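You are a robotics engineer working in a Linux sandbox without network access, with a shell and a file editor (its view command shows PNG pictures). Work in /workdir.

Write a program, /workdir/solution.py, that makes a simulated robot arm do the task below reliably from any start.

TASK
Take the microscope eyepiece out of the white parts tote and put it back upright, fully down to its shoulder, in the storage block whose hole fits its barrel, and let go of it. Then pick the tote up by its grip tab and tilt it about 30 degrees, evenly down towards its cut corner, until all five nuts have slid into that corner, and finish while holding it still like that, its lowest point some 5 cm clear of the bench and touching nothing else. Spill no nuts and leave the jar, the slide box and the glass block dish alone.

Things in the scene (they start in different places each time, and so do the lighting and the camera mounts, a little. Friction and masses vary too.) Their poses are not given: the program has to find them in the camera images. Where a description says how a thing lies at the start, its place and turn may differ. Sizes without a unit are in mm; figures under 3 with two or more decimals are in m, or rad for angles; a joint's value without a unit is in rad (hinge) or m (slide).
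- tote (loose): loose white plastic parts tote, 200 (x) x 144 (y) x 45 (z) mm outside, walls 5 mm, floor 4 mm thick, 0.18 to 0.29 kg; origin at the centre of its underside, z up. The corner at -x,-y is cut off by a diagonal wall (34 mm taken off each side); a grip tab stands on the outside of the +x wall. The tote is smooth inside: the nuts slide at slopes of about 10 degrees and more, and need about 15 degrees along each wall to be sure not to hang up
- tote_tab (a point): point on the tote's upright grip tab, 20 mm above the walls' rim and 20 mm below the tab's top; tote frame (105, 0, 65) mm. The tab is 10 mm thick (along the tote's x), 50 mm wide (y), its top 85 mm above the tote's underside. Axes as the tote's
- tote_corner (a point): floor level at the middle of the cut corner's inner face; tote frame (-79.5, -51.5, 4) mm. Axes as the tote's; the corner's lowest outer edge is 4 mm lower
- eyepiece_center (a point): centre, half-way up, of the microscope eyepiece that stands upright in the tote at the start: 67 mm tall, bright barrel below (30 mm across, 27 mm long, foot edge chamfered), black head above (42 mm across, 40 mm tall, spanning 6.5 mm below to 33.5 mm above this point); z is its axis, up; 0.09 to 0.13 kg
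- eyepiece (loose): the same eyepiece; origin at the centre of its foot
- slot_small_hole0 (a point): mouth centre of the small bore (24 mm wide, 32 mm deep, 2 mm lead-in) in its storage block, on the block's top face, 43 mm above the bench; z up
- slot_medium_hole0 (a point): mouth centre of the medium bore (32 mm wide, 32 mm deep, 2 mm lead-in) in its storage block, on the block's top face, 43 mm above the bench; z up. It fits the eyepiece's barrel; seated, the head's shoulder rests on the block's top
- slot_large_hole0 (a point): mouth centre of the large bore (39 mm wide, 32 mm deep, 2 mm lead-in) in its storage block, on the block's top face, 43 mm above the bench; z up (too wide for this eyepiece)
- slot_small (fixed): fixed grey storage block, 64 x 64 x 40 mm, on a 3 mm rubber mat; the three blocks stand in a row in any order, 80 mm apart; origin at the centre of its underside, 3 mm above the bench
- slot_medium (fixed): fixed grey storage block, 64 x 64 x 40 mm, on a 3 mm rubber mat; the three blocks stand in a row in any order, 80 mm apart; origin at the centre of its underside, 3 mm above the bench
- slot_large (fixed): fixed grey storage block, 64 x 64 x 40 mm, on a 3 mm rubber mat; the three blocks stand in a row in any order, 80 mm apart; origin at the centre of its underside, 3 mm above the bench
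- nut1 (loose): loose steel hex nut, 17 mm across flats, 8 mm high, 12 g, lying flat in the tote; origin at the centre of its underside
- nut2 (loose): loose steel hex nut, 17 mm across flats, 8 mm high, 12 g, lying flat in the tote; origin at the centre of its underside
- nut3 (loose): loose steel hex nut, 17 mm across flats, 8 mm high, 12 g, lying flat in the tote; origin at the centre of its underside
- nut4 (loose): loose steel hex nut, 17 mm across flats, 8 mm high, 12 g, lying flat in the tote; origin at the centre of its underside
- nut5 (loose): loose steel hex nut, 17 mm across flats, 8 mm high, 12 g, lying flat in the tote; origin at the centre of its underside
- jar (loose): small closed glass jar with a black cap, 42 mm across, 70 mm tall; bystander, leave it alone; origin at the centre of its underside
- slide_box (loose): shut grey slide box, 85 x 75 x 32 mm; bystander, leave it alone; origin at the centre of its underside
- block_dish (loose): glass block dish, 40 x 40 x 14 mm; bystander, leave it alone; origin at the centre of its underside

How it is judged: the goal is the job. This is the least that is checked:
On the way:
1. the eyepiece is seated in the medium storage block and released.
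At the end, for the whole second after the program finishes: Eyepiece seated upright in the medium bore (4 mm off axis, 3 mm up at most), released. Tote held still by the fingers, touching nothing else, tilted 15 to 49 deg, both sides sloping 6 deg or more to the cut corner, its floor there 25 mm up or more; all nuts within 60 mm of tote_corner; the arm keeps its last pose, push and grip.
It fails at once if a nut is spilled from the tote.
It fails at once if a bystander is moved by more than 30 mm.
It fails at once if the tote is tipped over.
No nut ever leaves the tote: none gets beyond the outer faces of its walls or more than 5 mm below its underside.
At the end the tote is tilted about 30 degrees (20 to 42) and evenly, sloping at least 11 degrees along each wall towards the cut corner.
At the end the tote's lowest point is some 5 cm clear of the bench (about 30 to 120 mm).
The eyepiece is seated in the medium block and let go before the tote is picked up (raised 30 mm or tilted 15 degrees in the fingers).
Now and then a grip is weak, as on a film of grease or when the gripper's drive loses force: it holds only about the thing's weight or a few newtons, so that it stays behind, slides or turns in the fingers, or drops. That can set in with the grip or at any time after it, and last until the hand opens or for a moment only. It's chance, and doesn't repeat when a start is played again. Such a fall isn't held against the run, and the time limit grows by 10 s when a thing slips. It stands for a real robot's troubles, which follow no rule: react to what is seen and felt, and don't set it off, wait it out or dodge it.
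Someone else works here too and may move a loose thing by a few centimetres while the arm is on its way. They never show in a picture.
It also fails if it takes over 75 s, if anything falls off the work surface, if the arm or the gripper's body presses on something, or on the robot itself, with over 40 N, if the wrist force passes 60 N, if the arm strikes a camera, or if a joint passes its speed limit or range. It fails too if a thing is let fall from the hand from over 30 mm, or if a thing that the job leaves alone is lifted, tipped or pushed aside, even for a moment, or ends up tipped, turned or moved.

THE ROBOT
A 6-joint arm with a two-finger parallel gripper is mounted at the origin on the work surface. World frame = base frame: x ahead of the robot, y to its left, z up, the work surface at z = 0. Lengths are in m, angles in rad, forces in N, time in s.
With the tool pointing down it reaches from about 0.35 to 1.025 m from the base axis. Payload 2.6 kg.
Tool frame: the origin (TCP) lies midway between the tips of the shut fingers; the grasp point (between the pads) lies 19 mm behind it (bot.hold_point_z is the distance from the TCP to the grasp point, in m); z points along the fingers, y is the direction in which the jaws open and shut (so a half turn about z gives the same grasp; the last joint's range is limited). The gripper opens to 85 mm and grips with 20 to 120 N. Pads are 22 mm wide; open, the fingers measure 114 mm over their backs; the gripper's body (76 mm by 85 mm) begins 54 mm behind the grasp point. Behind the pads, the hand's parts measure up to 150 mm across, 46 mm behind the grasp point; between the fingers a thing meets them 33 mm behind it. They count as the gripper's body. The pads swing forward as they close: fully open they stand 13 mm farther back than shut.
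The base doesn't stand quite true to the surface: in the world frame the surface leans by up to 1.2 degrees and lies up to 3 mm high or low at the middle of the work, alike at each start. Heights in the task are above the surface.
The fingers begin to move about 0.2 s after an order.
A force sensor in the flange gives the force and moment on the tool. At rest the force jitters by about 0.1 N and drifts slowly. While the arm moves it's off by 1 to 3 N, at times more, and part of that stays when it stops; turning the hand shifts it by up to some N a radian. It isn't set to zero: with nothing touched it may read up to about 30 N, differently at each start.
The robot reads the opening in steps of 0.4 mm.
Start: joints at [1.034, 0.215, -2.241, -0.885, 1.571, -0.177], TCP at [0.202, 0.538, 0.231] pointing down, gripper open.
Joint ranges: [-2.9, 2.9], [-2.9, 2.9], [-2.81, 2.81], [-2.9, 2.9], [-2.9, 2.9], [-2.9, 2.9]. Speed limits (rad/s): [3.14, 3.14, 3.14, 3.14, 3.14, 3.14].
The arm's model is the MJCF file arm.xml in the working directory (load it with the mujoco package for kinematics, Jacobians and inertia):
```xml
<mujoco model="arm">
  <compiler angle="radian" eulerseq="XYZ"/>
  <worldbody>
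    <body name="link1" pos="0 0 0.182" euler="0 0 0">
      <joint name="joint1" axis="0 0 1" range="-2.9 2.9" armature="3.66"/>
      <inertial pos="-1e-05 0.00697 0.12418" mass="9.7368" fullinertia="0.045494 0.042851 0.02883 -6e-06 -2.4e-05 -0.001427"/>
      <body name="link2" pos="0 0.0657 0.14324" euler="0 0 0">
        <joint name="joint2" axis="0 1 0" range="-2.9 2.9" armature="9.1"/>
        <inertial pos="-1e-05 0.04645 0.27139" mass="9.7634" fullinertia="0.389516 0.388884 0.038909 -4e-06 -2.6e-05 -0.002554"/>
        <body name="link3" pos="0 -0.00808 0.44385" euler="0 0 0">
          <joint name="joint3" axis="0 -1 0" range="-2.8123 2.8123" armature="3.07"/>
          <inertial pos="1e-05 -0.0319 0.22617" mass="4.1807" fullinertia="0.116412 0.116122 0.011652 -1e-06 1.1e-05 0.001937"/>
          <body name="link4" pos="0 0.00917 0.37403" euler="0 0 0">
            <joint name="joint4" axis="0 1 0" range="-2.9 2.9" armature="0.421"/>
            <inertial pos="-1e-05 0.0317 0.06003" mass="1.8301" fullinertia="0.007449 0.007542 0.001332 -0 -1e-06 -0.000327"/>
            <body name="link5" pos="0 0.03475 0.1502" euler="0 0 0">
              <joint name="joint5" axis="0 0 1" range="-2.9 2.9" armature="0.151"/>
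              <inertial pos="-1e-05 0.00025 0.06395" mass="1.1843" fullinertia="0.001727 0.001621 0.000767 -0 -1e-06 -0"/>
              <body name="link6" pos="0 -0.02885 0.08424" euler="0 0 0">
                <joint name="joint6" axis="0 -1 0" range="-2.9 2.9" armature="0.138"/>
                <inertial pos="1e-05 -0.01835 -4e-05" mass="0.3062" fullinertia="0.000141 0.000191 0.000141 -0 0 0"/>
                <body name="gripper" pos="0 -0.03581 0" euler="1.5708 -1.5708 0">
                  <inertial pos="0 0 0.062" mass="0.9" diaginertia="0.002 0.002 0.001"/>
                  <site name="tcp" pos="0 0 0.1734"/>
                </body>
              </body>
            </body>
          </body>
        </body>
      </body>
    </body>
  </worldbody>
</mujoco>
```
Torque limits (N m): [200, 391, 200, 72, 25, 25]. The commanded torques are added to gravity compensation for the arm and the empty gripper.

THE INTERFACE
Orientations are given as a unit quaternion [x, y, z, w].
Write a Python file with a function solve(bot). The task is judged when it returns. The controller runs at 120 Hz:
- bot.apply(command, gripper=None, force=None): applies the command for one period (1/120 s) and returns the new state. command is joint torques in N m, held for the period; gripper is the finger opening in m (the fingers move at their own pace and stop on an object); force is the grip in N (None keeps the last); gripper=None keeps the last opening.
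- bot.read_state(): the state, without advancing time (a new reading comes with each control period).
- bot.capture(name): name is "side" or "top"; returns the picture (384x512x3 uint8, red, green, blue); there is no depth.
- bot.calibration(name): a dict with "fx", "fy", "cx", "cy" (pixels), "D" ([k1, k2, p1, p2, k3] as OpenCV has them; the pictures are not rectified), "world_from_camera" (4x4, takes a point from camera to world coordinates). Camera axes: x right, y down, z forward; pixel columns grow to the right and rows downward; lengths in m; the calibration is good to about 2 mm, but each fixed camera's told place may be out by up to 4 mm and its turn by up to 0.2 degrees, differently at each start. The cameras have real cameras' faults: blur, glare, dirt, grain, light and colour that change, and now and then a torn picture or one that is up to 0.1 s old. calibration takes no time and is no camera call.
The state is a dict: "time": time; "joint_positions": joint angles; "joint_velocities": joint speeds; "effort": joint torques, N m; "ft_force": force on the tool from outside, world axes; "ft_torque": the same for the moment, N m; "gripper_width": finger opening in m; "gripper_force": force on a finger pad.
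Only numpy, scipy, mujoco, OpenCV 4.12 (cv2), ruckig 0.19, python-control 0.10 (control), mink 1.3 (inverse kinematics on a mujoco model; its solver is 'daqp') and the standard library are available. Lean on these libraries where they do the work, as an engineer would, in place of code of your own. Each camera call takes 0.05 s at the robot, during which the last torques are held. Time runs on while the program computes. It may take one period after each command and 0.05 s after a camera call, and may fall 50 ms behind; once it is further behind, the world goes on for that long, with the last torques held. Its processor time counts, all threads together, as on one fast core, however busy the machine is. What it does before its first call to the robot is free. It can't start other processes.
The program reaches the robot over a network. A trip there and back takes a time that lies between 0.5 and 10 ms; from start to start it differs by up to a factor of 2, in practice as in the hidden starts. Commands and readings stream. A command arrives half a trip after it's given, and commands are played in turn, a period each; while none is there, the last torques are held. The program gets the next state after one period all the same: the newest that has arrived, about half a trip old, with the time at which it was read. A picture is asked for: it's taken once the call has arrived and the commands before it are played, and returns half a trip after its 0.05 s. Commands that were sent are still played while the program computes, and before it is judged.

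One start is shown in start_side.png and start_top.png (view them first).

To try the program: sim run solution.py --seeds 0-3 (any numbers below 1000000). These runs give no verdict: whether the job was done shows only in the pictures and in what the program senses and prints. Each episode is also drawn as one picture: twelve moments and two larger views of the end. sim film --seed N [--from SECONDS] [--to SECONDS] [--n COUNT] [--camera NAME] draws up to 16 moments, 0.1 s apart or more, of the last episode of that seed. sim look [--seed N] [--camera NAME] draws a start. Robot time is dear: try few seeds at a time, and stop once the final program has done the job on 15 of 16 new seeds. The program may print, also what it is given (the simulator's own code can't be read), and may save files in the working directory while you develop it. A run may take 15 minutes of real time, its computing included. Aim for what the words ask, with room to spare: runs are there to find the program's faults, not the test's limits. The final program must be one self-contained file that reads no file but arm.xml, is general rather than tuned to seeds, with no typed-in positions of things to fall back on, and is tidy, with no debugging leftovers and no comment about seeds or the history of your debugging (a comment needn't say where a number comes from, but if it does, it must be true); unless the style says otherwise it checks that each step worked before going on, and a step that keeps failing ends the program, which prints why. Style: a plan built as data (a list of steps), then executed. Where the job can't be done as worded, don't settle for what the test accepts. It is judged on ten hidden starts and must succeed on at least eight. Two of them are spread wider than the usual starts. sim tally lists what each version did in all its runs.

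View /workdir/start_side.png

View /workdir/start_top.png

```bash
cd /workdir; ls -la; cat arm.xml | head -5; sim --help; nproc; python -V
```

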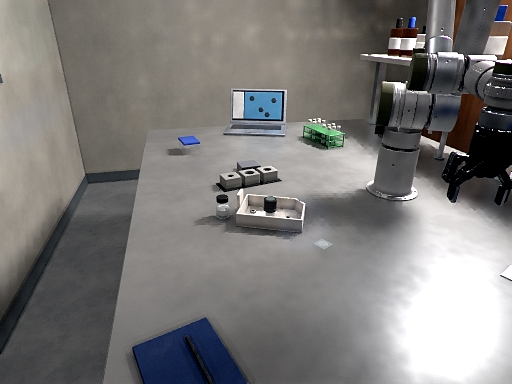

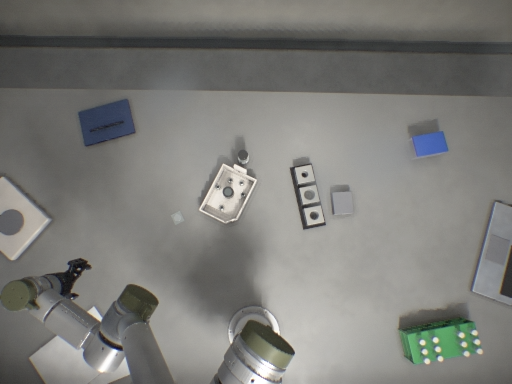

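```text
total 488
drwxr-xr-x  3 agent agent   4096 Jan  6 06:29 .
drwxr-xr-x 23 root  root    4096 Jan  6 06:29 ..
-rw-r--r--  1 agent agent   2092 Jan  1  1970 arm.xml
drwxr-xr-x  2 agent agent   4096 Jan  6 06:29 pics
-rw-r--r--  1 agent agent 252045 Jan  1  1970 start_side.png
-rw-r--r--  1 agent agent 226751 Jan  1  1970 start_top.png
<mujoco model="arm">
  <compiler angle="radian" eulerseq="XYZ"/>
  <worldbody>
    <body name="link1" pos="0 0 0.182" euler="0 0 0">
      <joint name="joint1" axis="0 0 1" range="-2.9 2.9" armature="3.66"/>
usage: sim [-h] {run,look,film,tally} ...

positional arguments:
  {run,look,film,tally}

options:
  -h, --help            show this help message and exit
4
Python 3.13.15
```

```bash
cd /workdir; sim run --help; sim look --help; sim film --help; sim tally --help; ls pics; python -c "
import cv2
for n,b in (('top',(170,120,370,250)),('side',(190,140,350,260))):
    im=cv2.imread(f'start_{n}.png')[b[1]:b[3],b[0]:b[2]]
    cv2.imwrite(f'/tmp/z_{n}.png',cv2.resize(im,None,fx=6,fy=6,interpolation=cv2.INTER_CUBIC))
"; pip list 2>/dev/null
```

View /tmp/z_top.png

View /tmp/z_side.png

```text
usage: sim run [-h] [--seeds SEEDS] [--film] program

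positional arguments:
  program

options:
  -h, --help     show this help message and exit
  --seeds SEEDS
  --film
usage: sim look [-h] [--seed SEED] [--camera CAMERA]

options:
  -h, --help       show this help message and exit
  --seed SEED
  --camera CAMERA
usage: sim film [-h] [--seed SEED] [--from START] [--to STOP] [--n N]
                [--camera CAMERA]

options:
  -h, --help       show this help message and exit
  --seed SEED
  --from START
  --to STOP
  --n N
  --camera CAMERA
usage: sim tally [-h] [program]

positional arguments:
  program

options:
  -h, --help  show this help message and exit
```

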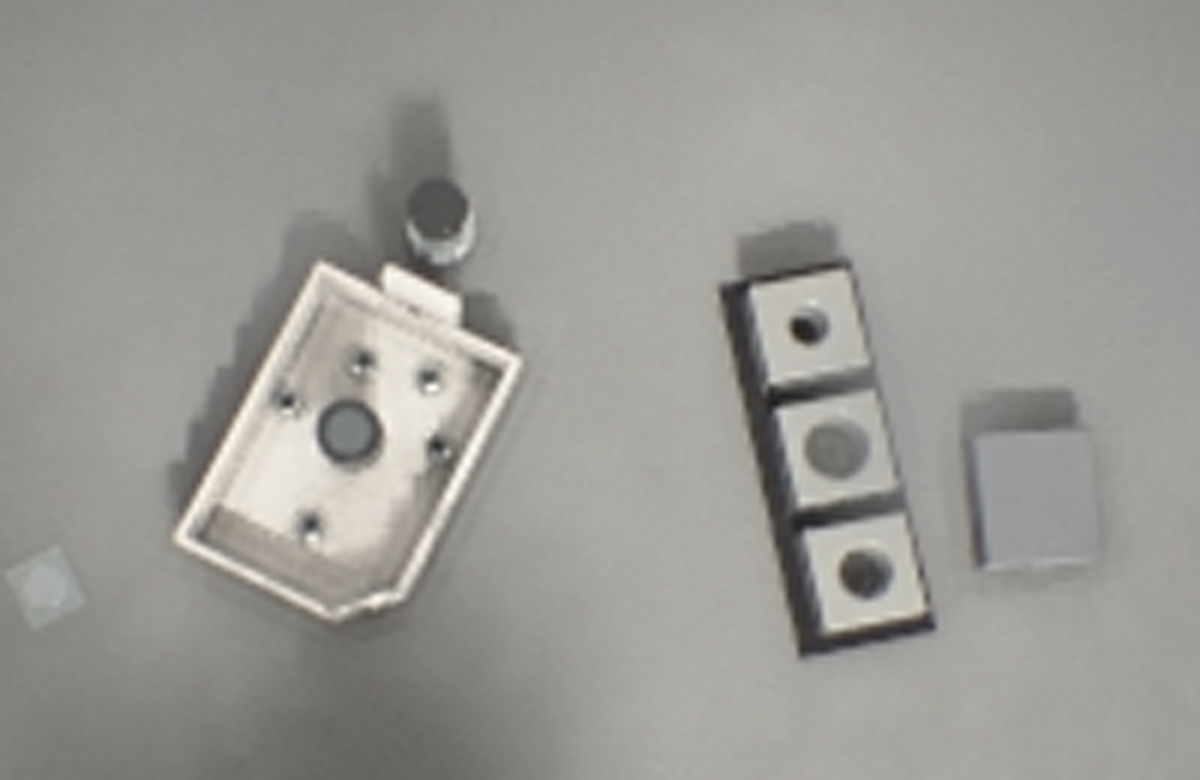

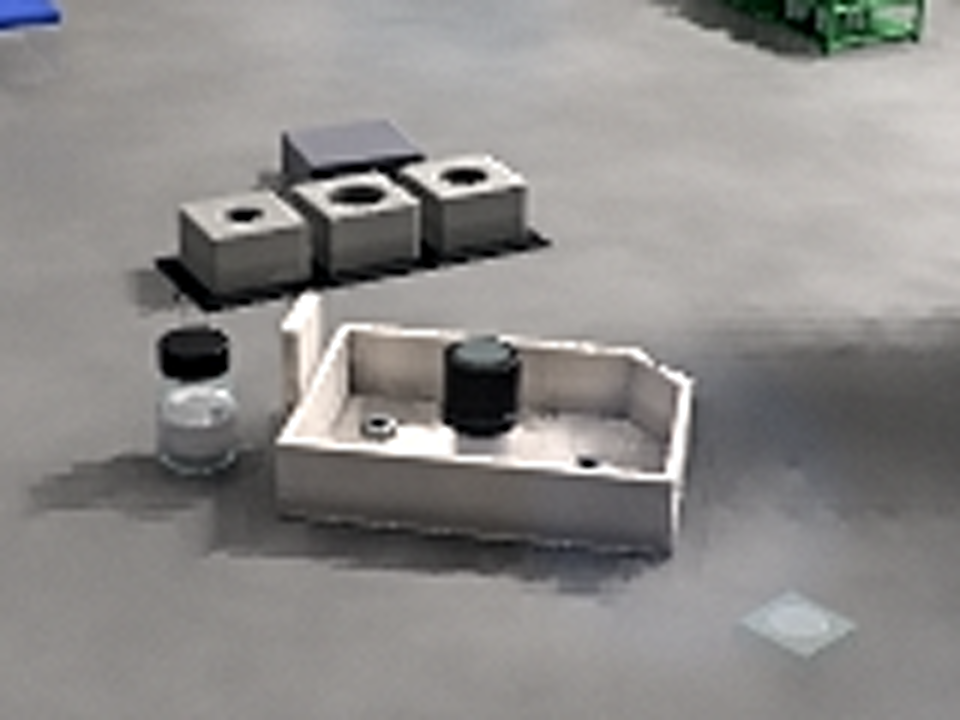

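```bash
cd /workdir; for s in 0 1 2; do sim look --seed $s; done; sim look --seed 3 --camera top; ls -la pics
```

```text
picture: /workdir/pics/look_1.png
picture: /workdir/pics/look_2.png
picture: /workdir/pics/look_3.png
picture: /workdir/pics/look_4.png
total 976
drwxr-xr-x 2 agent agent   4096 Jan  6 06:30 .
drwxr-xr-x 3 agent agent   4096 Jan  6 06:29 ..
-rw-r--r-- 1 agent agent 246349 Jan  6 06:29 look_1.png
-rw-r--r-- 1 agent agent 255150 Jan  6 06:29 look_2.png
-rw-r--r-- 1 agent agent 236430 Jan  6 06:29 look_3.png
-rw-r--r-- 1 agent agent 242853 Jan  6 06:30 look_4.png
```

```bash
cd /workdir; mkdir -p data; cat > grab.py <<'E'
import numpy as np, pickle, time, os
def solve(bot):
    d={'cal':{n:bot.calibration(n) for n in('top','side')},'top':[],'side':[],'st':[]}
    for i in range(4):
        for n in('top','side'):
            d[n].append(bot.capture(n))
        d['st'].append(bot.apply(np.zeros(6)))
    k=len(os.listdir('data'))
    pickle.dump(d,open(f'data/g{time.time_ns()}.pkl','wb'))
    print(d['cal'],d['st'][-1],bot.hold_point_z,[a for a in dir(bot) if a[0]!='_'])
E
time sim run grab.py --seeds 0-1; ls data pics
```

```text
seed 0: ran (1.73 s)
  peaks (forces smoothed over 0.04 s; joint_speed as a share of its limit): {'wrist_N': 0.85, 'joint_speed': 0.01}
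  printed:
    {'top': {'fx': 314.92800000000005, 'fy': 314.112, 'cx': 248.756, 'cy': 193.3, 'D': array([-0.05142,  0.05377, -0.00019,  0.00067, -0.01749]), 'world_from_camera': array([[-5.86365201e-03, -9.87764877e-01,  1.55840192e-01,
             3.49460376e-01],
           [-9.99982779e-01,  5.75423133e-03, -1.15325469e-03,
             6.04704486e-03],
           [ 2.42403960e-04, -1.55844271e-01, -9.87781608e-01,
             1.21516517e+00],
           [ 0.00000000e+00,  0.00000000e+00,  0.00000000e+00,
             1.00000000e+00]])}, 'side': {'fx': 345.69066666666663, 'fy': 345.25333333333333, 'cx': 259.22266666666667, 'cy': 191.72933333333333, 'D': array([-0.0562 ,  0.06441,  0.0006 ,  0.00081, -0.02084]), 'world_from_camera': array([[-0.969588  ,  0.05972602, -0.23734346,  0.80618402],
           [ 0.24225107,  0.37223802, -0.895965  ,  1.03226246],
           [ 0.03483584, -0.92621361, -0.37538621,  0.497446  ],
           [ 0.        ,  0.        ,  0.        ,  1.        ]])}} {'time': 0.4333, 'joint_positions': array([ 1.03468101,  0.22101685, -2.24664787, -0.88145328,  1.57084158,
           -0.17750168]), 'joint_velocities': array([ 0.00032897,  0.00044554,  0.00129026,  0.00016344,  0.00029107,
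           -0.00014414]), 'effort': array([-6.76641954e-01, -3.52302365e+01,  2.19184671e+01, -6.30833333e+00,
           -3.16871433e-02,  4.32990938e-03]), 'ft_force': array([  6.99528543,  13.28371136, -23.56515663]), 'ft_torque': array([ 0.33542216, -0.43127292, -0.15721672]), 'gripper_force': 0.0, 'gripper_width': 0.08523800000000001} 0.0187 ['Unreachable', 'apply', 'calibration', 'capture', 'hold_point_z', 'read_state']
seed 1: ran (1.74 s)
  peaks (forces smoothed over 0.04 s; joint_speed as a share of its limit): {'wrist_N': 0.85, 'joint_speed': 0.01}
  printed:
    {'top': {'fx': 314.92800000000005, 'fy': 314.112, 'cx': 248.756, 'cy': 193.3, 'D': array([-0.05142,  0.05377, -0.00019,  0.00067, -0.01749]), 'world_from_camera': array([[-1.99995011e-02, -9.86277070e-01,  1.63882764e-01,
             3.34823899e-01],
           [-9.99789737e-01,  2.04711477e-02,  1.18943332e-03,
             1.58257038e-02],
           [-4.52797908e-03, -1.63824518e-01, -9.86479105e-01,
             1.23808711e+00],
           [ 0.00000000e+00,  0.00000000e+00,  0.00000000e+00,
             1.00000000e+00]])}, 'side': {'fx': 345.69066666666663, 'fy': 345.25333333333333, 'cx': 259.22266666666667, 'cy': 191.72933333333333, 'D': array([-0.0562 ,  0.06441,  0.0006 ,  0.00081, -0.02084]), 'world_from_camera': array([[-0.96516966,  0.10466011, -0.23977863,  0.80594161],
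           [ 0.26158655,  0.37038006, -0.8912862 ,  1.04677502],
           [-0.00447289, -0.92296526, -0.38485727,  0.51165516],
           [ 0.        ,  0.        ,  0.        ,  1.        ]])}} {'time': 0.4417, 'joint_positions': array([ 1.03468478,  0.22101806, -2.24664529, -0.88145583,  1.57083915,
           -0.1774999 ]), 'joint_velocities': array([ 5.87446248e-04,  4.43354332e-04, -4.50091919e-04,  8.34578420e-05,
            4.32419985e-04, -1.85224390e-04]), 'effort': array([-7.29551357e-01, -3.51650795e+01,  2.19145429e+01, -6.31914586e+00,
           -3.30227051e-02,  6.33869164e-02]), 'ft_force': array([  1.83840673, -13.25676059,  -6.47199848]), 'ft_torque': array([-0.15172397,  0.05416255, -0.15627357]), 'gripper_force': 0.0, 'gripper_width': 0.08523800000000001} 0.0187 ['Unreachable', 'apply', 'calibration', 'capture', 'hold_point_z', 'read_state']
seed 0 drawn, picture: /workdir/pics/film_2_0.png
seed 1 drawn, picture: /workdir/pics/film_2_1.png
2 run
data:
g1799217015424683308.pkl
g1799217015892755304.pkl

pics:
film_2_0.png
film_2_1.png
look_1.png
look_2.png
look_3.png
look_4.png

real	0m9.664s
user	0m0.037s
sys	0m0.066s
```

```bash
cd /workdir; sed -i '/print(d/d; s/range(4)/range(3)/' grab.py; sim run grab.py --seeds 2-23 | tail -3; cat > mont.py <<'E'
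import pickle,glob,cv2,numpy as np
D=[pickle.load(open(f,'rb')) for f in sorted(glob.glob('data/g*.pkl'))]
for n,b in(('top',(140,90,400,290)),('side',(130,120,390,320))):
  for k in range(2):
    ims=[cv2.resize(d[n][0][b[1]:b[3],b[0]:b[2],::-1],None,fx=1.8,fy=1.8,interpolation=cv2.INTER_CUBIC) for d in D[k*12:k*12+12]]
    cv2.imwrite(f'/tmp/m_{n}{k}.png',np.vstack([np.hstack(ims[i:i+4]) for i in range(0,12,4)]))
E
python mont.py
```

View /tmp/m_top0.png

View /tmp/m_top1.png

View /tmp/m_side0.png

View /tmp/m_side1.png

```text
seed 22 drawn, picture: /workdir/pics/film_24_22.png
seed 23 drawn, picture: /workdir/pics/film_24_23.png
22 run
```

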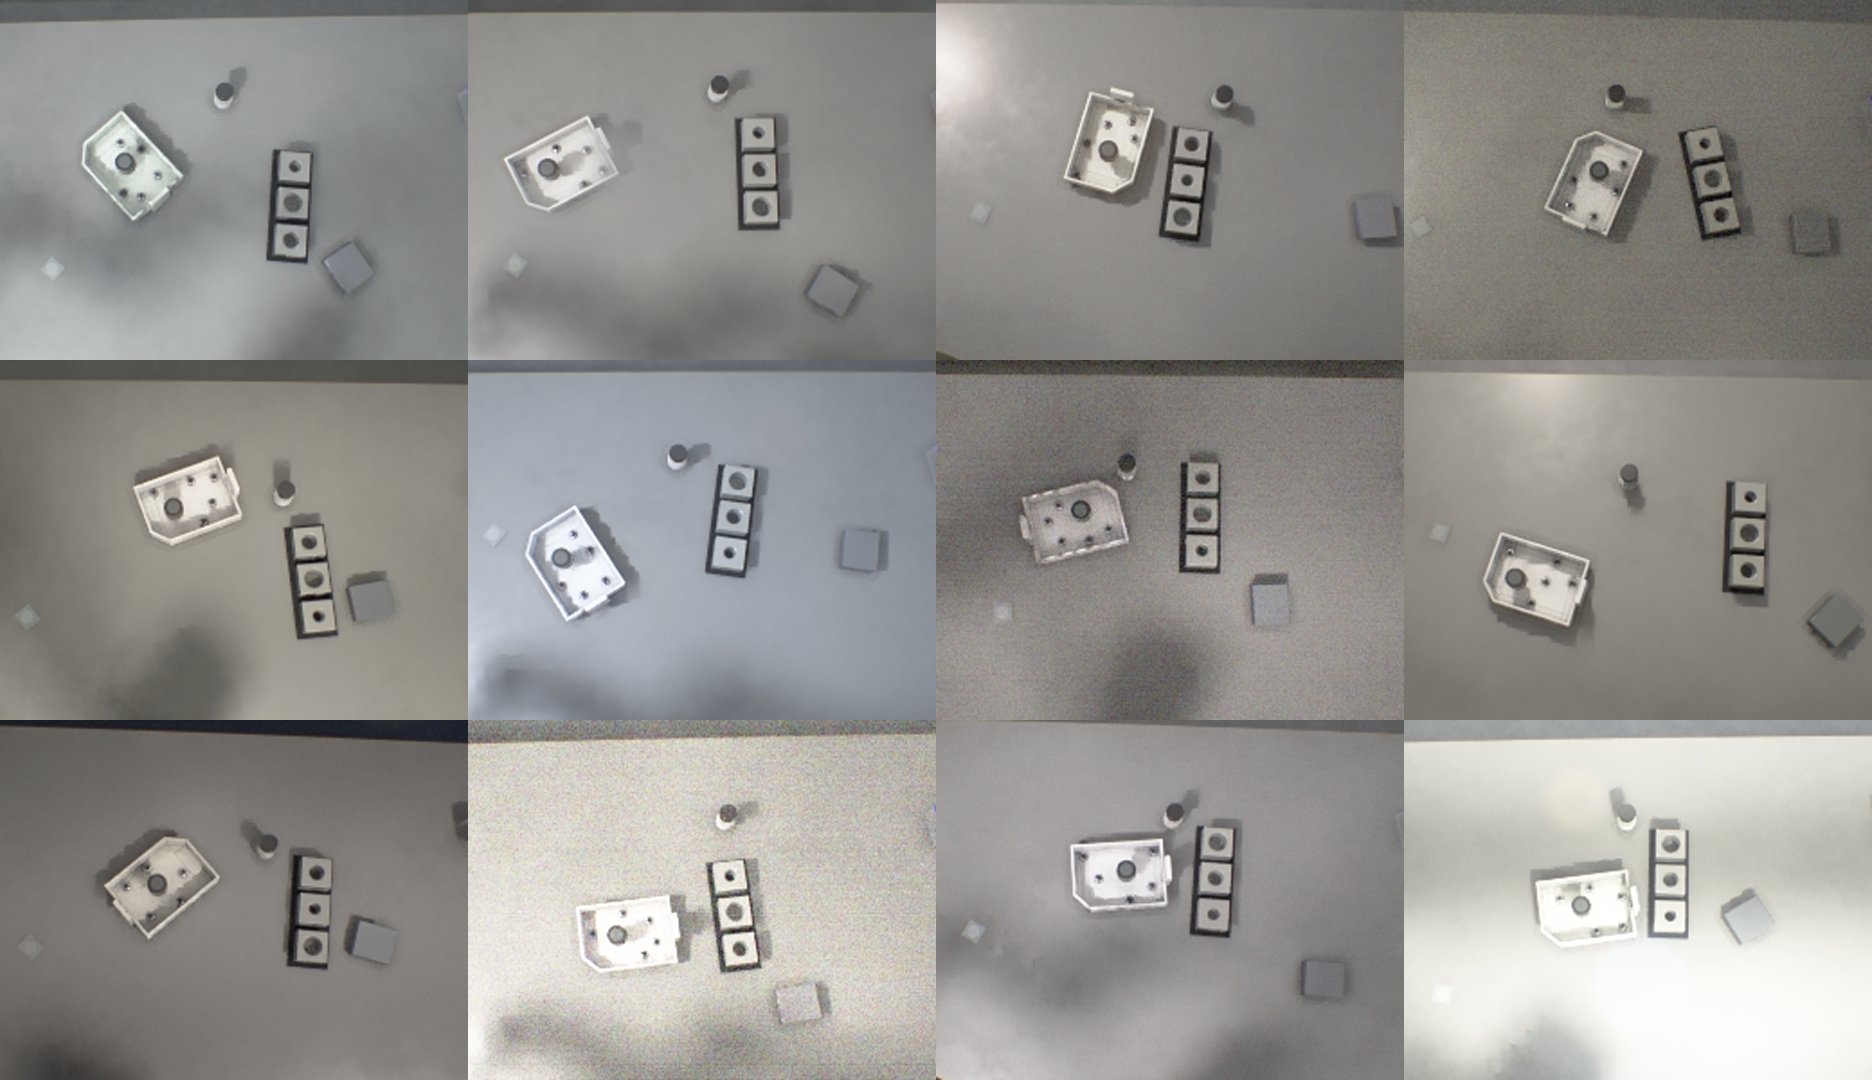

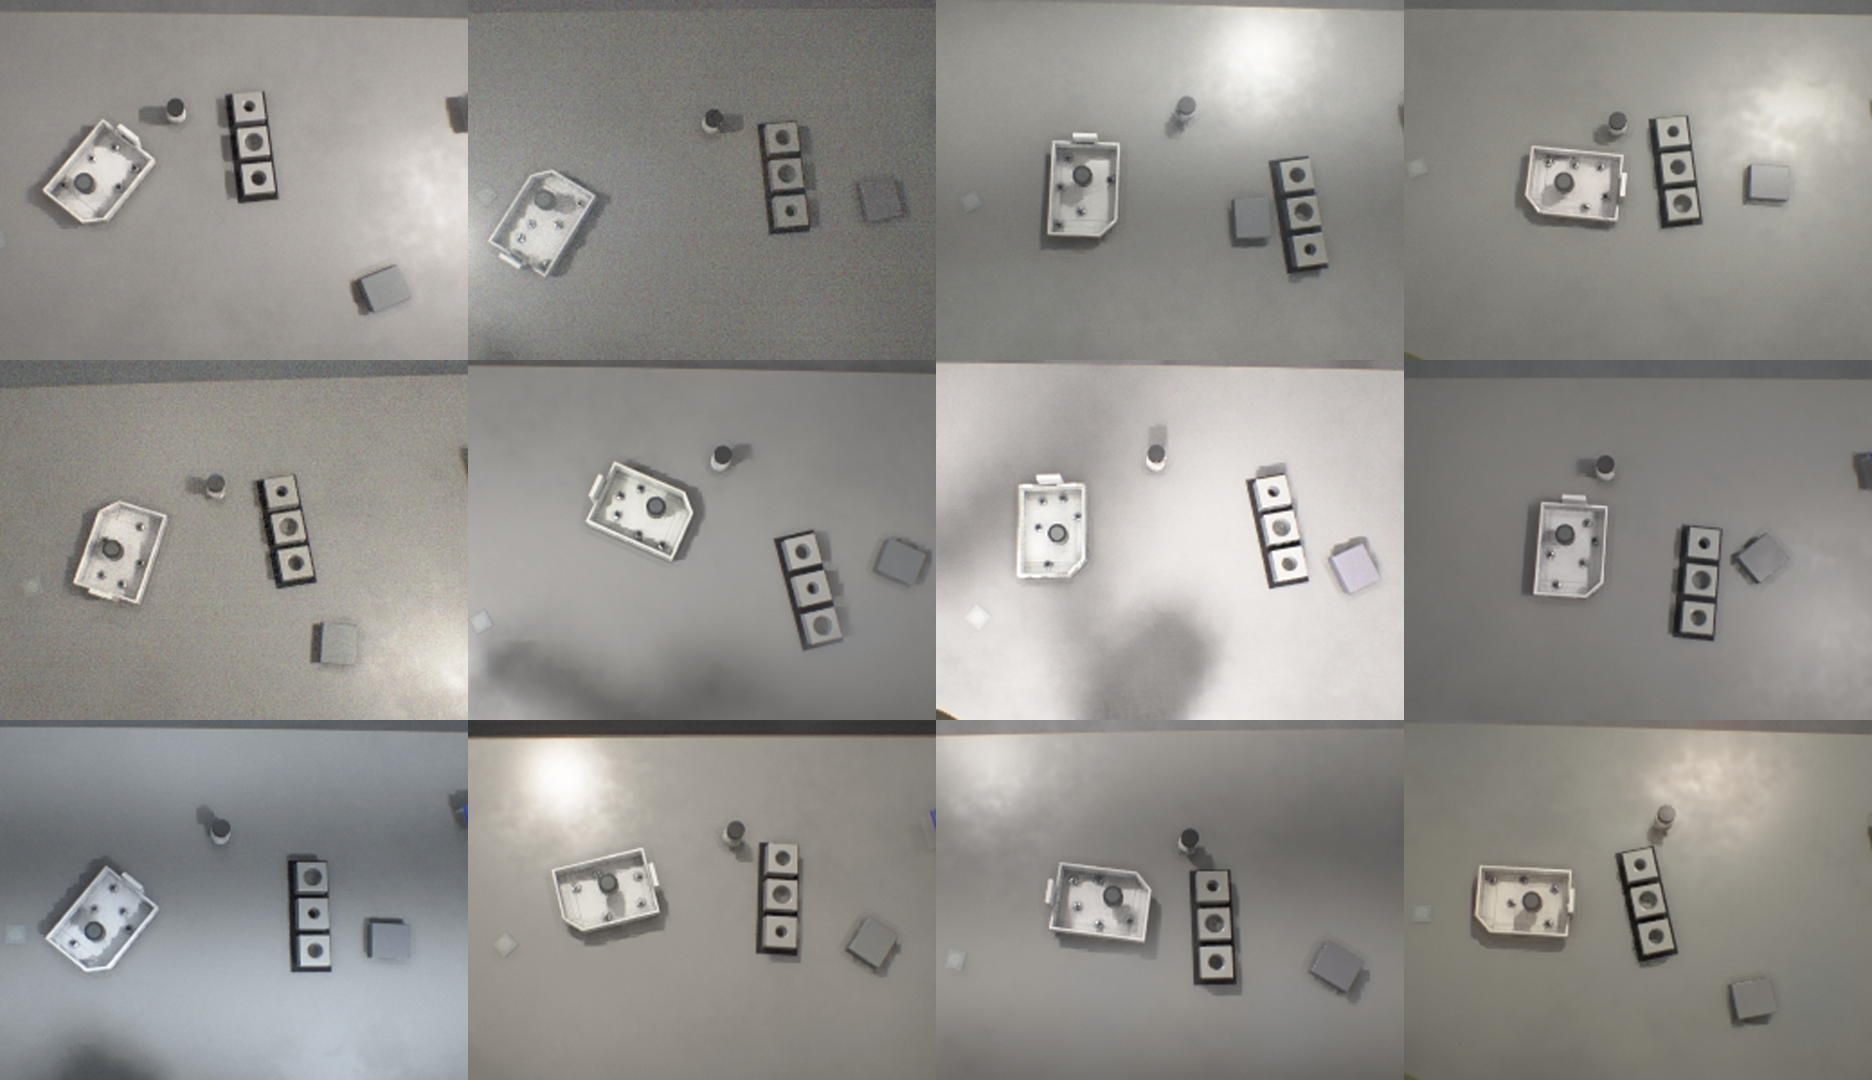

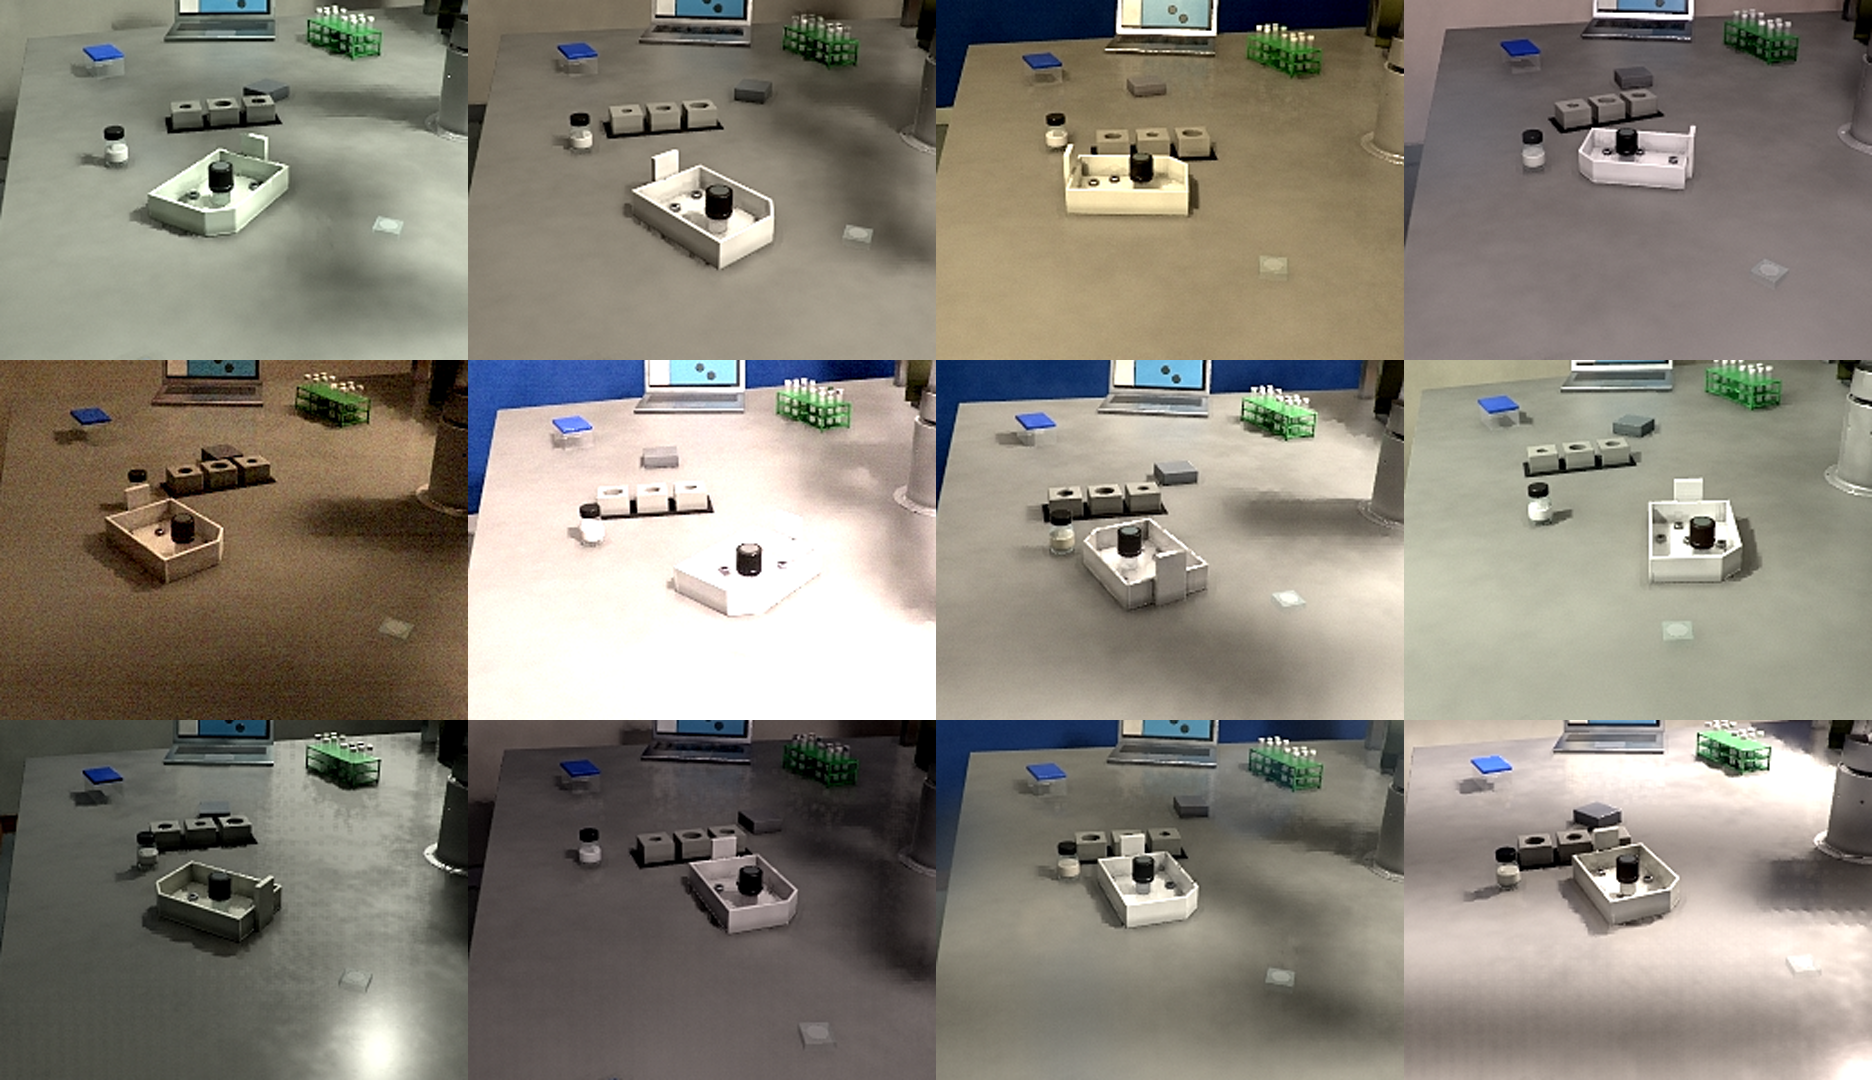

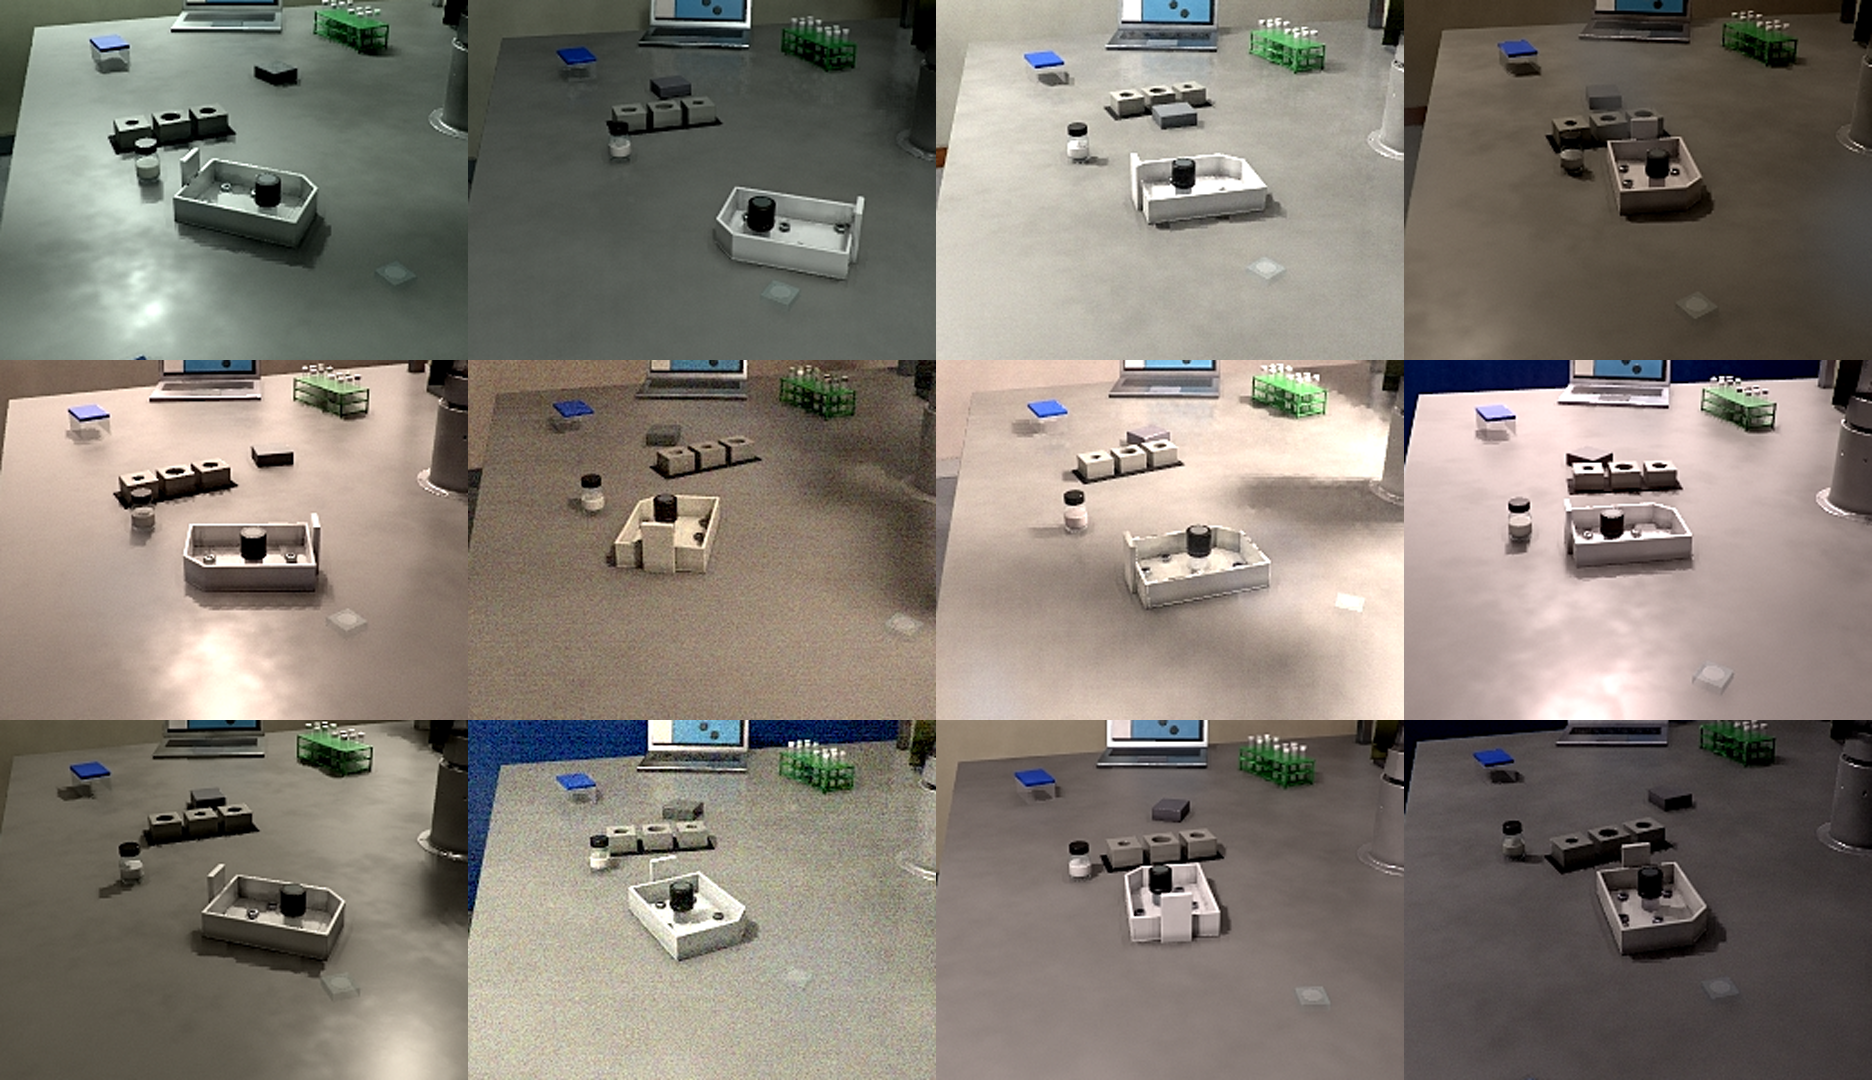

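```bash
cd /workdir; cat > exp1.py <<'E'
import numpy as np, mujoco, mink, pickle, time
from ruckig import Ruckig, InputParameter, Trajectory
from scipy.spatial.transform import Rotation as Rot
DT=1/120
def down(yaw):
    c,s=np.cos(yaw),np.sin(yaw)
    y=np.array([c,s,0]);z=np.array([0,0,-1.]);return np.c_[np.cross(y,z),y,z]
class Arm:
    def __init__(s,bot):
        s.m=mujoco.MjModel.from_xml_path('arm.xml');s.d=mujoco.MjData(s.m)
        s.cfg=mink.Configuration(s.m);s.task=mink.FrameTask('tcp','site',1.,.3)
        s.bot=bot;s.st=bot.read_state();s.q=s.st['joint_positions'].copy();s.v=np.zeros(6);s.I=np.zeros(6)
        s.cfg.update(s.q);s.p,s.R=s.fk(s.q);s.log=[];s.g=None;s.f=None
    def fk(s,q):
        s.d.qpos[:]=q;mujoco.mj_kinematics(s.m,s.d);return s.d.site_xpos[0].copy(),s.d.site_xmat[0].reshape(3,3).copy()
    def tick(s,p=None,R=None):
        if p is not None:s.p=p
        if R is not None:s.R=R
        s.task.set_target(mink.SE3.from_rotation_and_translation(mink.SO3.from_matrix(s.R),s.p))
        for _ in range(2):s.cfg.integrate_inplace(mink.solve_ik(s.cfg,[s.task],DT,'daqp',damping=1e-8,limits=[]),DT)
        qn=s.cfg.q.copy();v=(qn-s.q)/DT;a=(v-s.v)/DT
        e=s.q-s.st['joint_positions'];ed=s.v-s.st['joint_velocities']
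        w=22
        s.I+=e*DT
        s.d.qpos[:]=s.st['joint_positions'];s.d.qvel[:]=v;mujoco.mj_forward(s.m,s.d)
        M=np.zeros((6,6));mujoco.mj_fullM(s.m,M,s.d.qM) if hasattr(s.d,'qM') else None
        tau=M@(a+w*w*e+1.6*w*ed+w*w*4*s.I)
        s.log.append(dict(s.st,qr=s.q,vr=s.v,a=a,tau=tau,p=s.p,cpu=time.process_time()))
        s.q,s.v=qn,v
        s.st=s.bot.apply(tau,s.g,s.f)
    def wait(s,t):
        for _ in range(int(t/DT)):s.tick()
    def move(s,p,R,v=.3,a=.8,stop=None):
        p0,R0=s.p,s.R;rv=Rot.from_matrix(R@R0.T).as_rotvec();L=max(np.linalg.norm(p-p0),np.linalg.norm(rv)*.25)
        i=InputParameter(1);i.target_position=[L];i.max_velocity=[v];i.max_acceleration=[a];i.max_jerk=[5.]
        T=Trajectory(1);Ruckig(1).calculate(i,T)
        for t in np.arange(DT,T.duration+DT,DT):
            u=T.at_time(min(t,T.duration))[0][0]/L
            s.tick(p0+u*(p-p0),Rot.from_rotvec(rv*u).as_matrix()@R0)
            if stop and stop():return True
def solve(bot):
    A=Arm(bot);print(A.st,A.p,A.R);ims=[]
    A.wait(.3);A.g=0.
    y0=np.arctan2(A.R[1,1],A.R[0,1])
    for xy in [(.45,.22),(.82,.22),(.82,-.25),(.42,-.05),(.62,0.0)]:
        R=down(y0-1.0)
        A.move(np.r_[xy,.15],R,.4,1.2);A.move(np.r_[xy,.014],R);A.wait(.3)
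        f0=A.st['ft_force'].copy()
        A.move(np.r_[xy,-.014],R,.012,stop=lambda:A.st['ft_force'][2]-f0[2]>5)
        print(xy,A.fk(A.st['joint_positions'])[0],A.st['ft_force']-f0)
        A.move(np.r_[xy,.03],R);A.wait(.2)
        ims.append((A.st,bot.capture('top'),bot.capture('side')))
        A.move(np.r_[xy,.15],R)
    A.wait(.3);q=A.st['joint_positions'];t=time.process_time()
    while time.process_time()-t<.5:pass
    A.tick();A.tick();print('drift',A.st['joint_positions']-q);A.wait(.4)
    pickle.dump((A.log,ims),open('/workdir/data/e1.pkl','wb'))
E
python -c "
import mujoco,mink;print(mujoco.__version__,mujoco.mj_fullM.__doc__)
import matplotlib"
cat > chk.py <<'E'
import pickle,glob,cv2,numpy as np
D=[pickle.load(open(f,'rb')) for f in sorted(glob.glob('data/g*.pkl'))]
for k in (0,1):
    d=D[k];c=d['cal']['top'];T=np.linalg.inv(c['world_from_camera']);K=np.array([[c['fx'],0,c['cx']],[0,c['fy'],c['cy']],[0,0,1]])
    P=np.array([(x,y,0.) for x,y in [(.45,.22),(.82,.22),(.82,-.25),(.42,-.05),(.62,0.0)]])
    uv=cv2.projectPoints(P,cv2.Rodrigues(T[:3,:3])[0],T[:3,3],K,c['D'])[0][:,0]
    im=d['top'][0].copy()
    for u in uv:cv2.circle(im,tuple(int(x) for x in u),5,(0,0,255))
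    cv2.imwrite(f'/tmp/c{k}.png',im)
cv2.imwrite('/tmp/c.png',np.hstack([cv2.imread(f'/tmp/c{k}.png') for k in (0,1)]))
E
python chk.py
```

View /tmp/c.png

```text
3.10.0 mj_fullM(m: mujoco._structs.MjModel, d: mujoco._structs.MjData, dst: typing.Annotated[numpy.typing.NDArray[numpy.float64], "[m, n]", "flags.writeable", "flags.c_contiguous"]) -> None

Convert sparse inertia matrix into full (i.e. dense) matrix.
```

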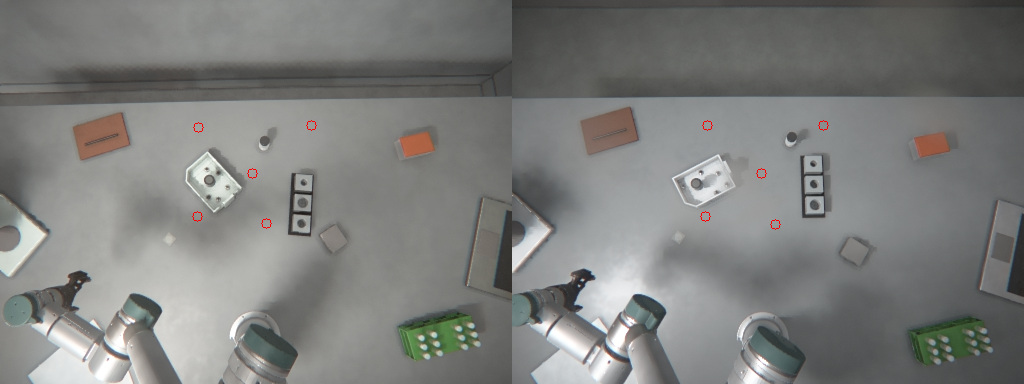

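```bash
cd /workdir; sed -i 's/(.45,.22)/(.39,.22)/; s/(.62,0.0)/(.63,-.05)/; s/(.82,-.25)/(.83,-.28)/; s/mujoco.mj_fullM(s.m,M,s.d.qM) if.*/mujoco.mj_fullM(s.m,s.d,M)/' exp1.py; sim run exp1.py --seeds 0; cat > pl.py <<'E'
import pickle,numpy as np,matplotlib;matplotlib.use('Agg');import matplotlib.pyplot as P
L,ims=pickle.load(open('data/e1.pkl','rb'));g=lambda k:np.array([l[k] for l in L]);t=g('time')
f,a=P.subplots(5,1,figsize=(18,14))
a[0].plot(t,(g('qr')-g('joint_positions'))*1e3);a[1].plot(t,g('tau'));a[2].plot(t,g('ft_force')-g('ft_force')[0]);a[3].plot(t,g('ft_torque')-g('ft_torque')[0]);a[4].plot(t,g('vr'));a[0].legend(range(1,7))
P.tight_layout();P.savefig('/tmp/p.png');print(np.median(np.diff(g('cpu'))))
E
python pl.py
```

View /tmp/p.png

```text
seed 0: ran (33.22 s, 0.45 s of it while the program computed)
  peaks (forces smoothed over 0.04 s; joint_speed as a share of its limit): {'wrist_N': 4.63, 'joint_speed': 0.5}
  printed:
    {'time': 0.0, 'joint_positions': array([ 1.03473817,  0.22085237, -2.2465032 , -0.8815831 ,  1.57085716,
           -0.17750553]), 'joint_velocities': array([ 4.42057244e-04, -2.55482960e-04, -8.92537016e-04, -3.71227539e-04,
           -7.36987416e-04, -2.90704091e-05]), 'effort': array([-6.54266259e-01, -3.42903378e+01,  2.16585452e+01, -5.67173116e+00,
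           -2.54978376e-02,  1.48213663e-02]), 'ft_force': array([  7.29050574,  13.79409939, -23.09119321]), 'ft_torque': array([ 0.34815314, -0.43509534, -0.14863572]), 'gripper_force': 0.0, 'gripper_width': 0.08523800000000001} [0.19952101 0.5346813  0.22457913] [[ 0.35086642  0.93639382 -0.00770454]
     [ 0.93630967 -0.35094055 -0.01284258]
     [-0.01472955 -0.0027078  -0.99988785]]
    (0.39, 0.22) [0.39016397 0.21977806 0.00249596] [-4.51290453 -1.5932027   9.01904742]
    (0.82, 0.22) [ 0.82005909  0.21994696 -0.0048645 ] [-3.03830338 -0.26209966  6.02212857]
    (0.83, -0.28) [ 0.82994654 -0.28024153 -0.00587374] [-3.11906627  1.63011473  7.22023649]
    (0.42, -0.05) [ 0.42003577 -0.04982485  0.00152215] [-1.75076322  0.70974145  5.23188918]
    (0.63, -0.05) [ 0.63004843 -0.0497552  -0.0020847 ] [-2.58194972  0.11721487  5.26060407]
    drift [-3.45585455e-06  1.70546695e-05  2.74471076e-05  1.68281536e-05
      3.86218320e-06  9.64157082e-07]
seed 0 drawn, picture: /workdir/pics/film_25_0.png
1 run
0.0009489350000000396
```

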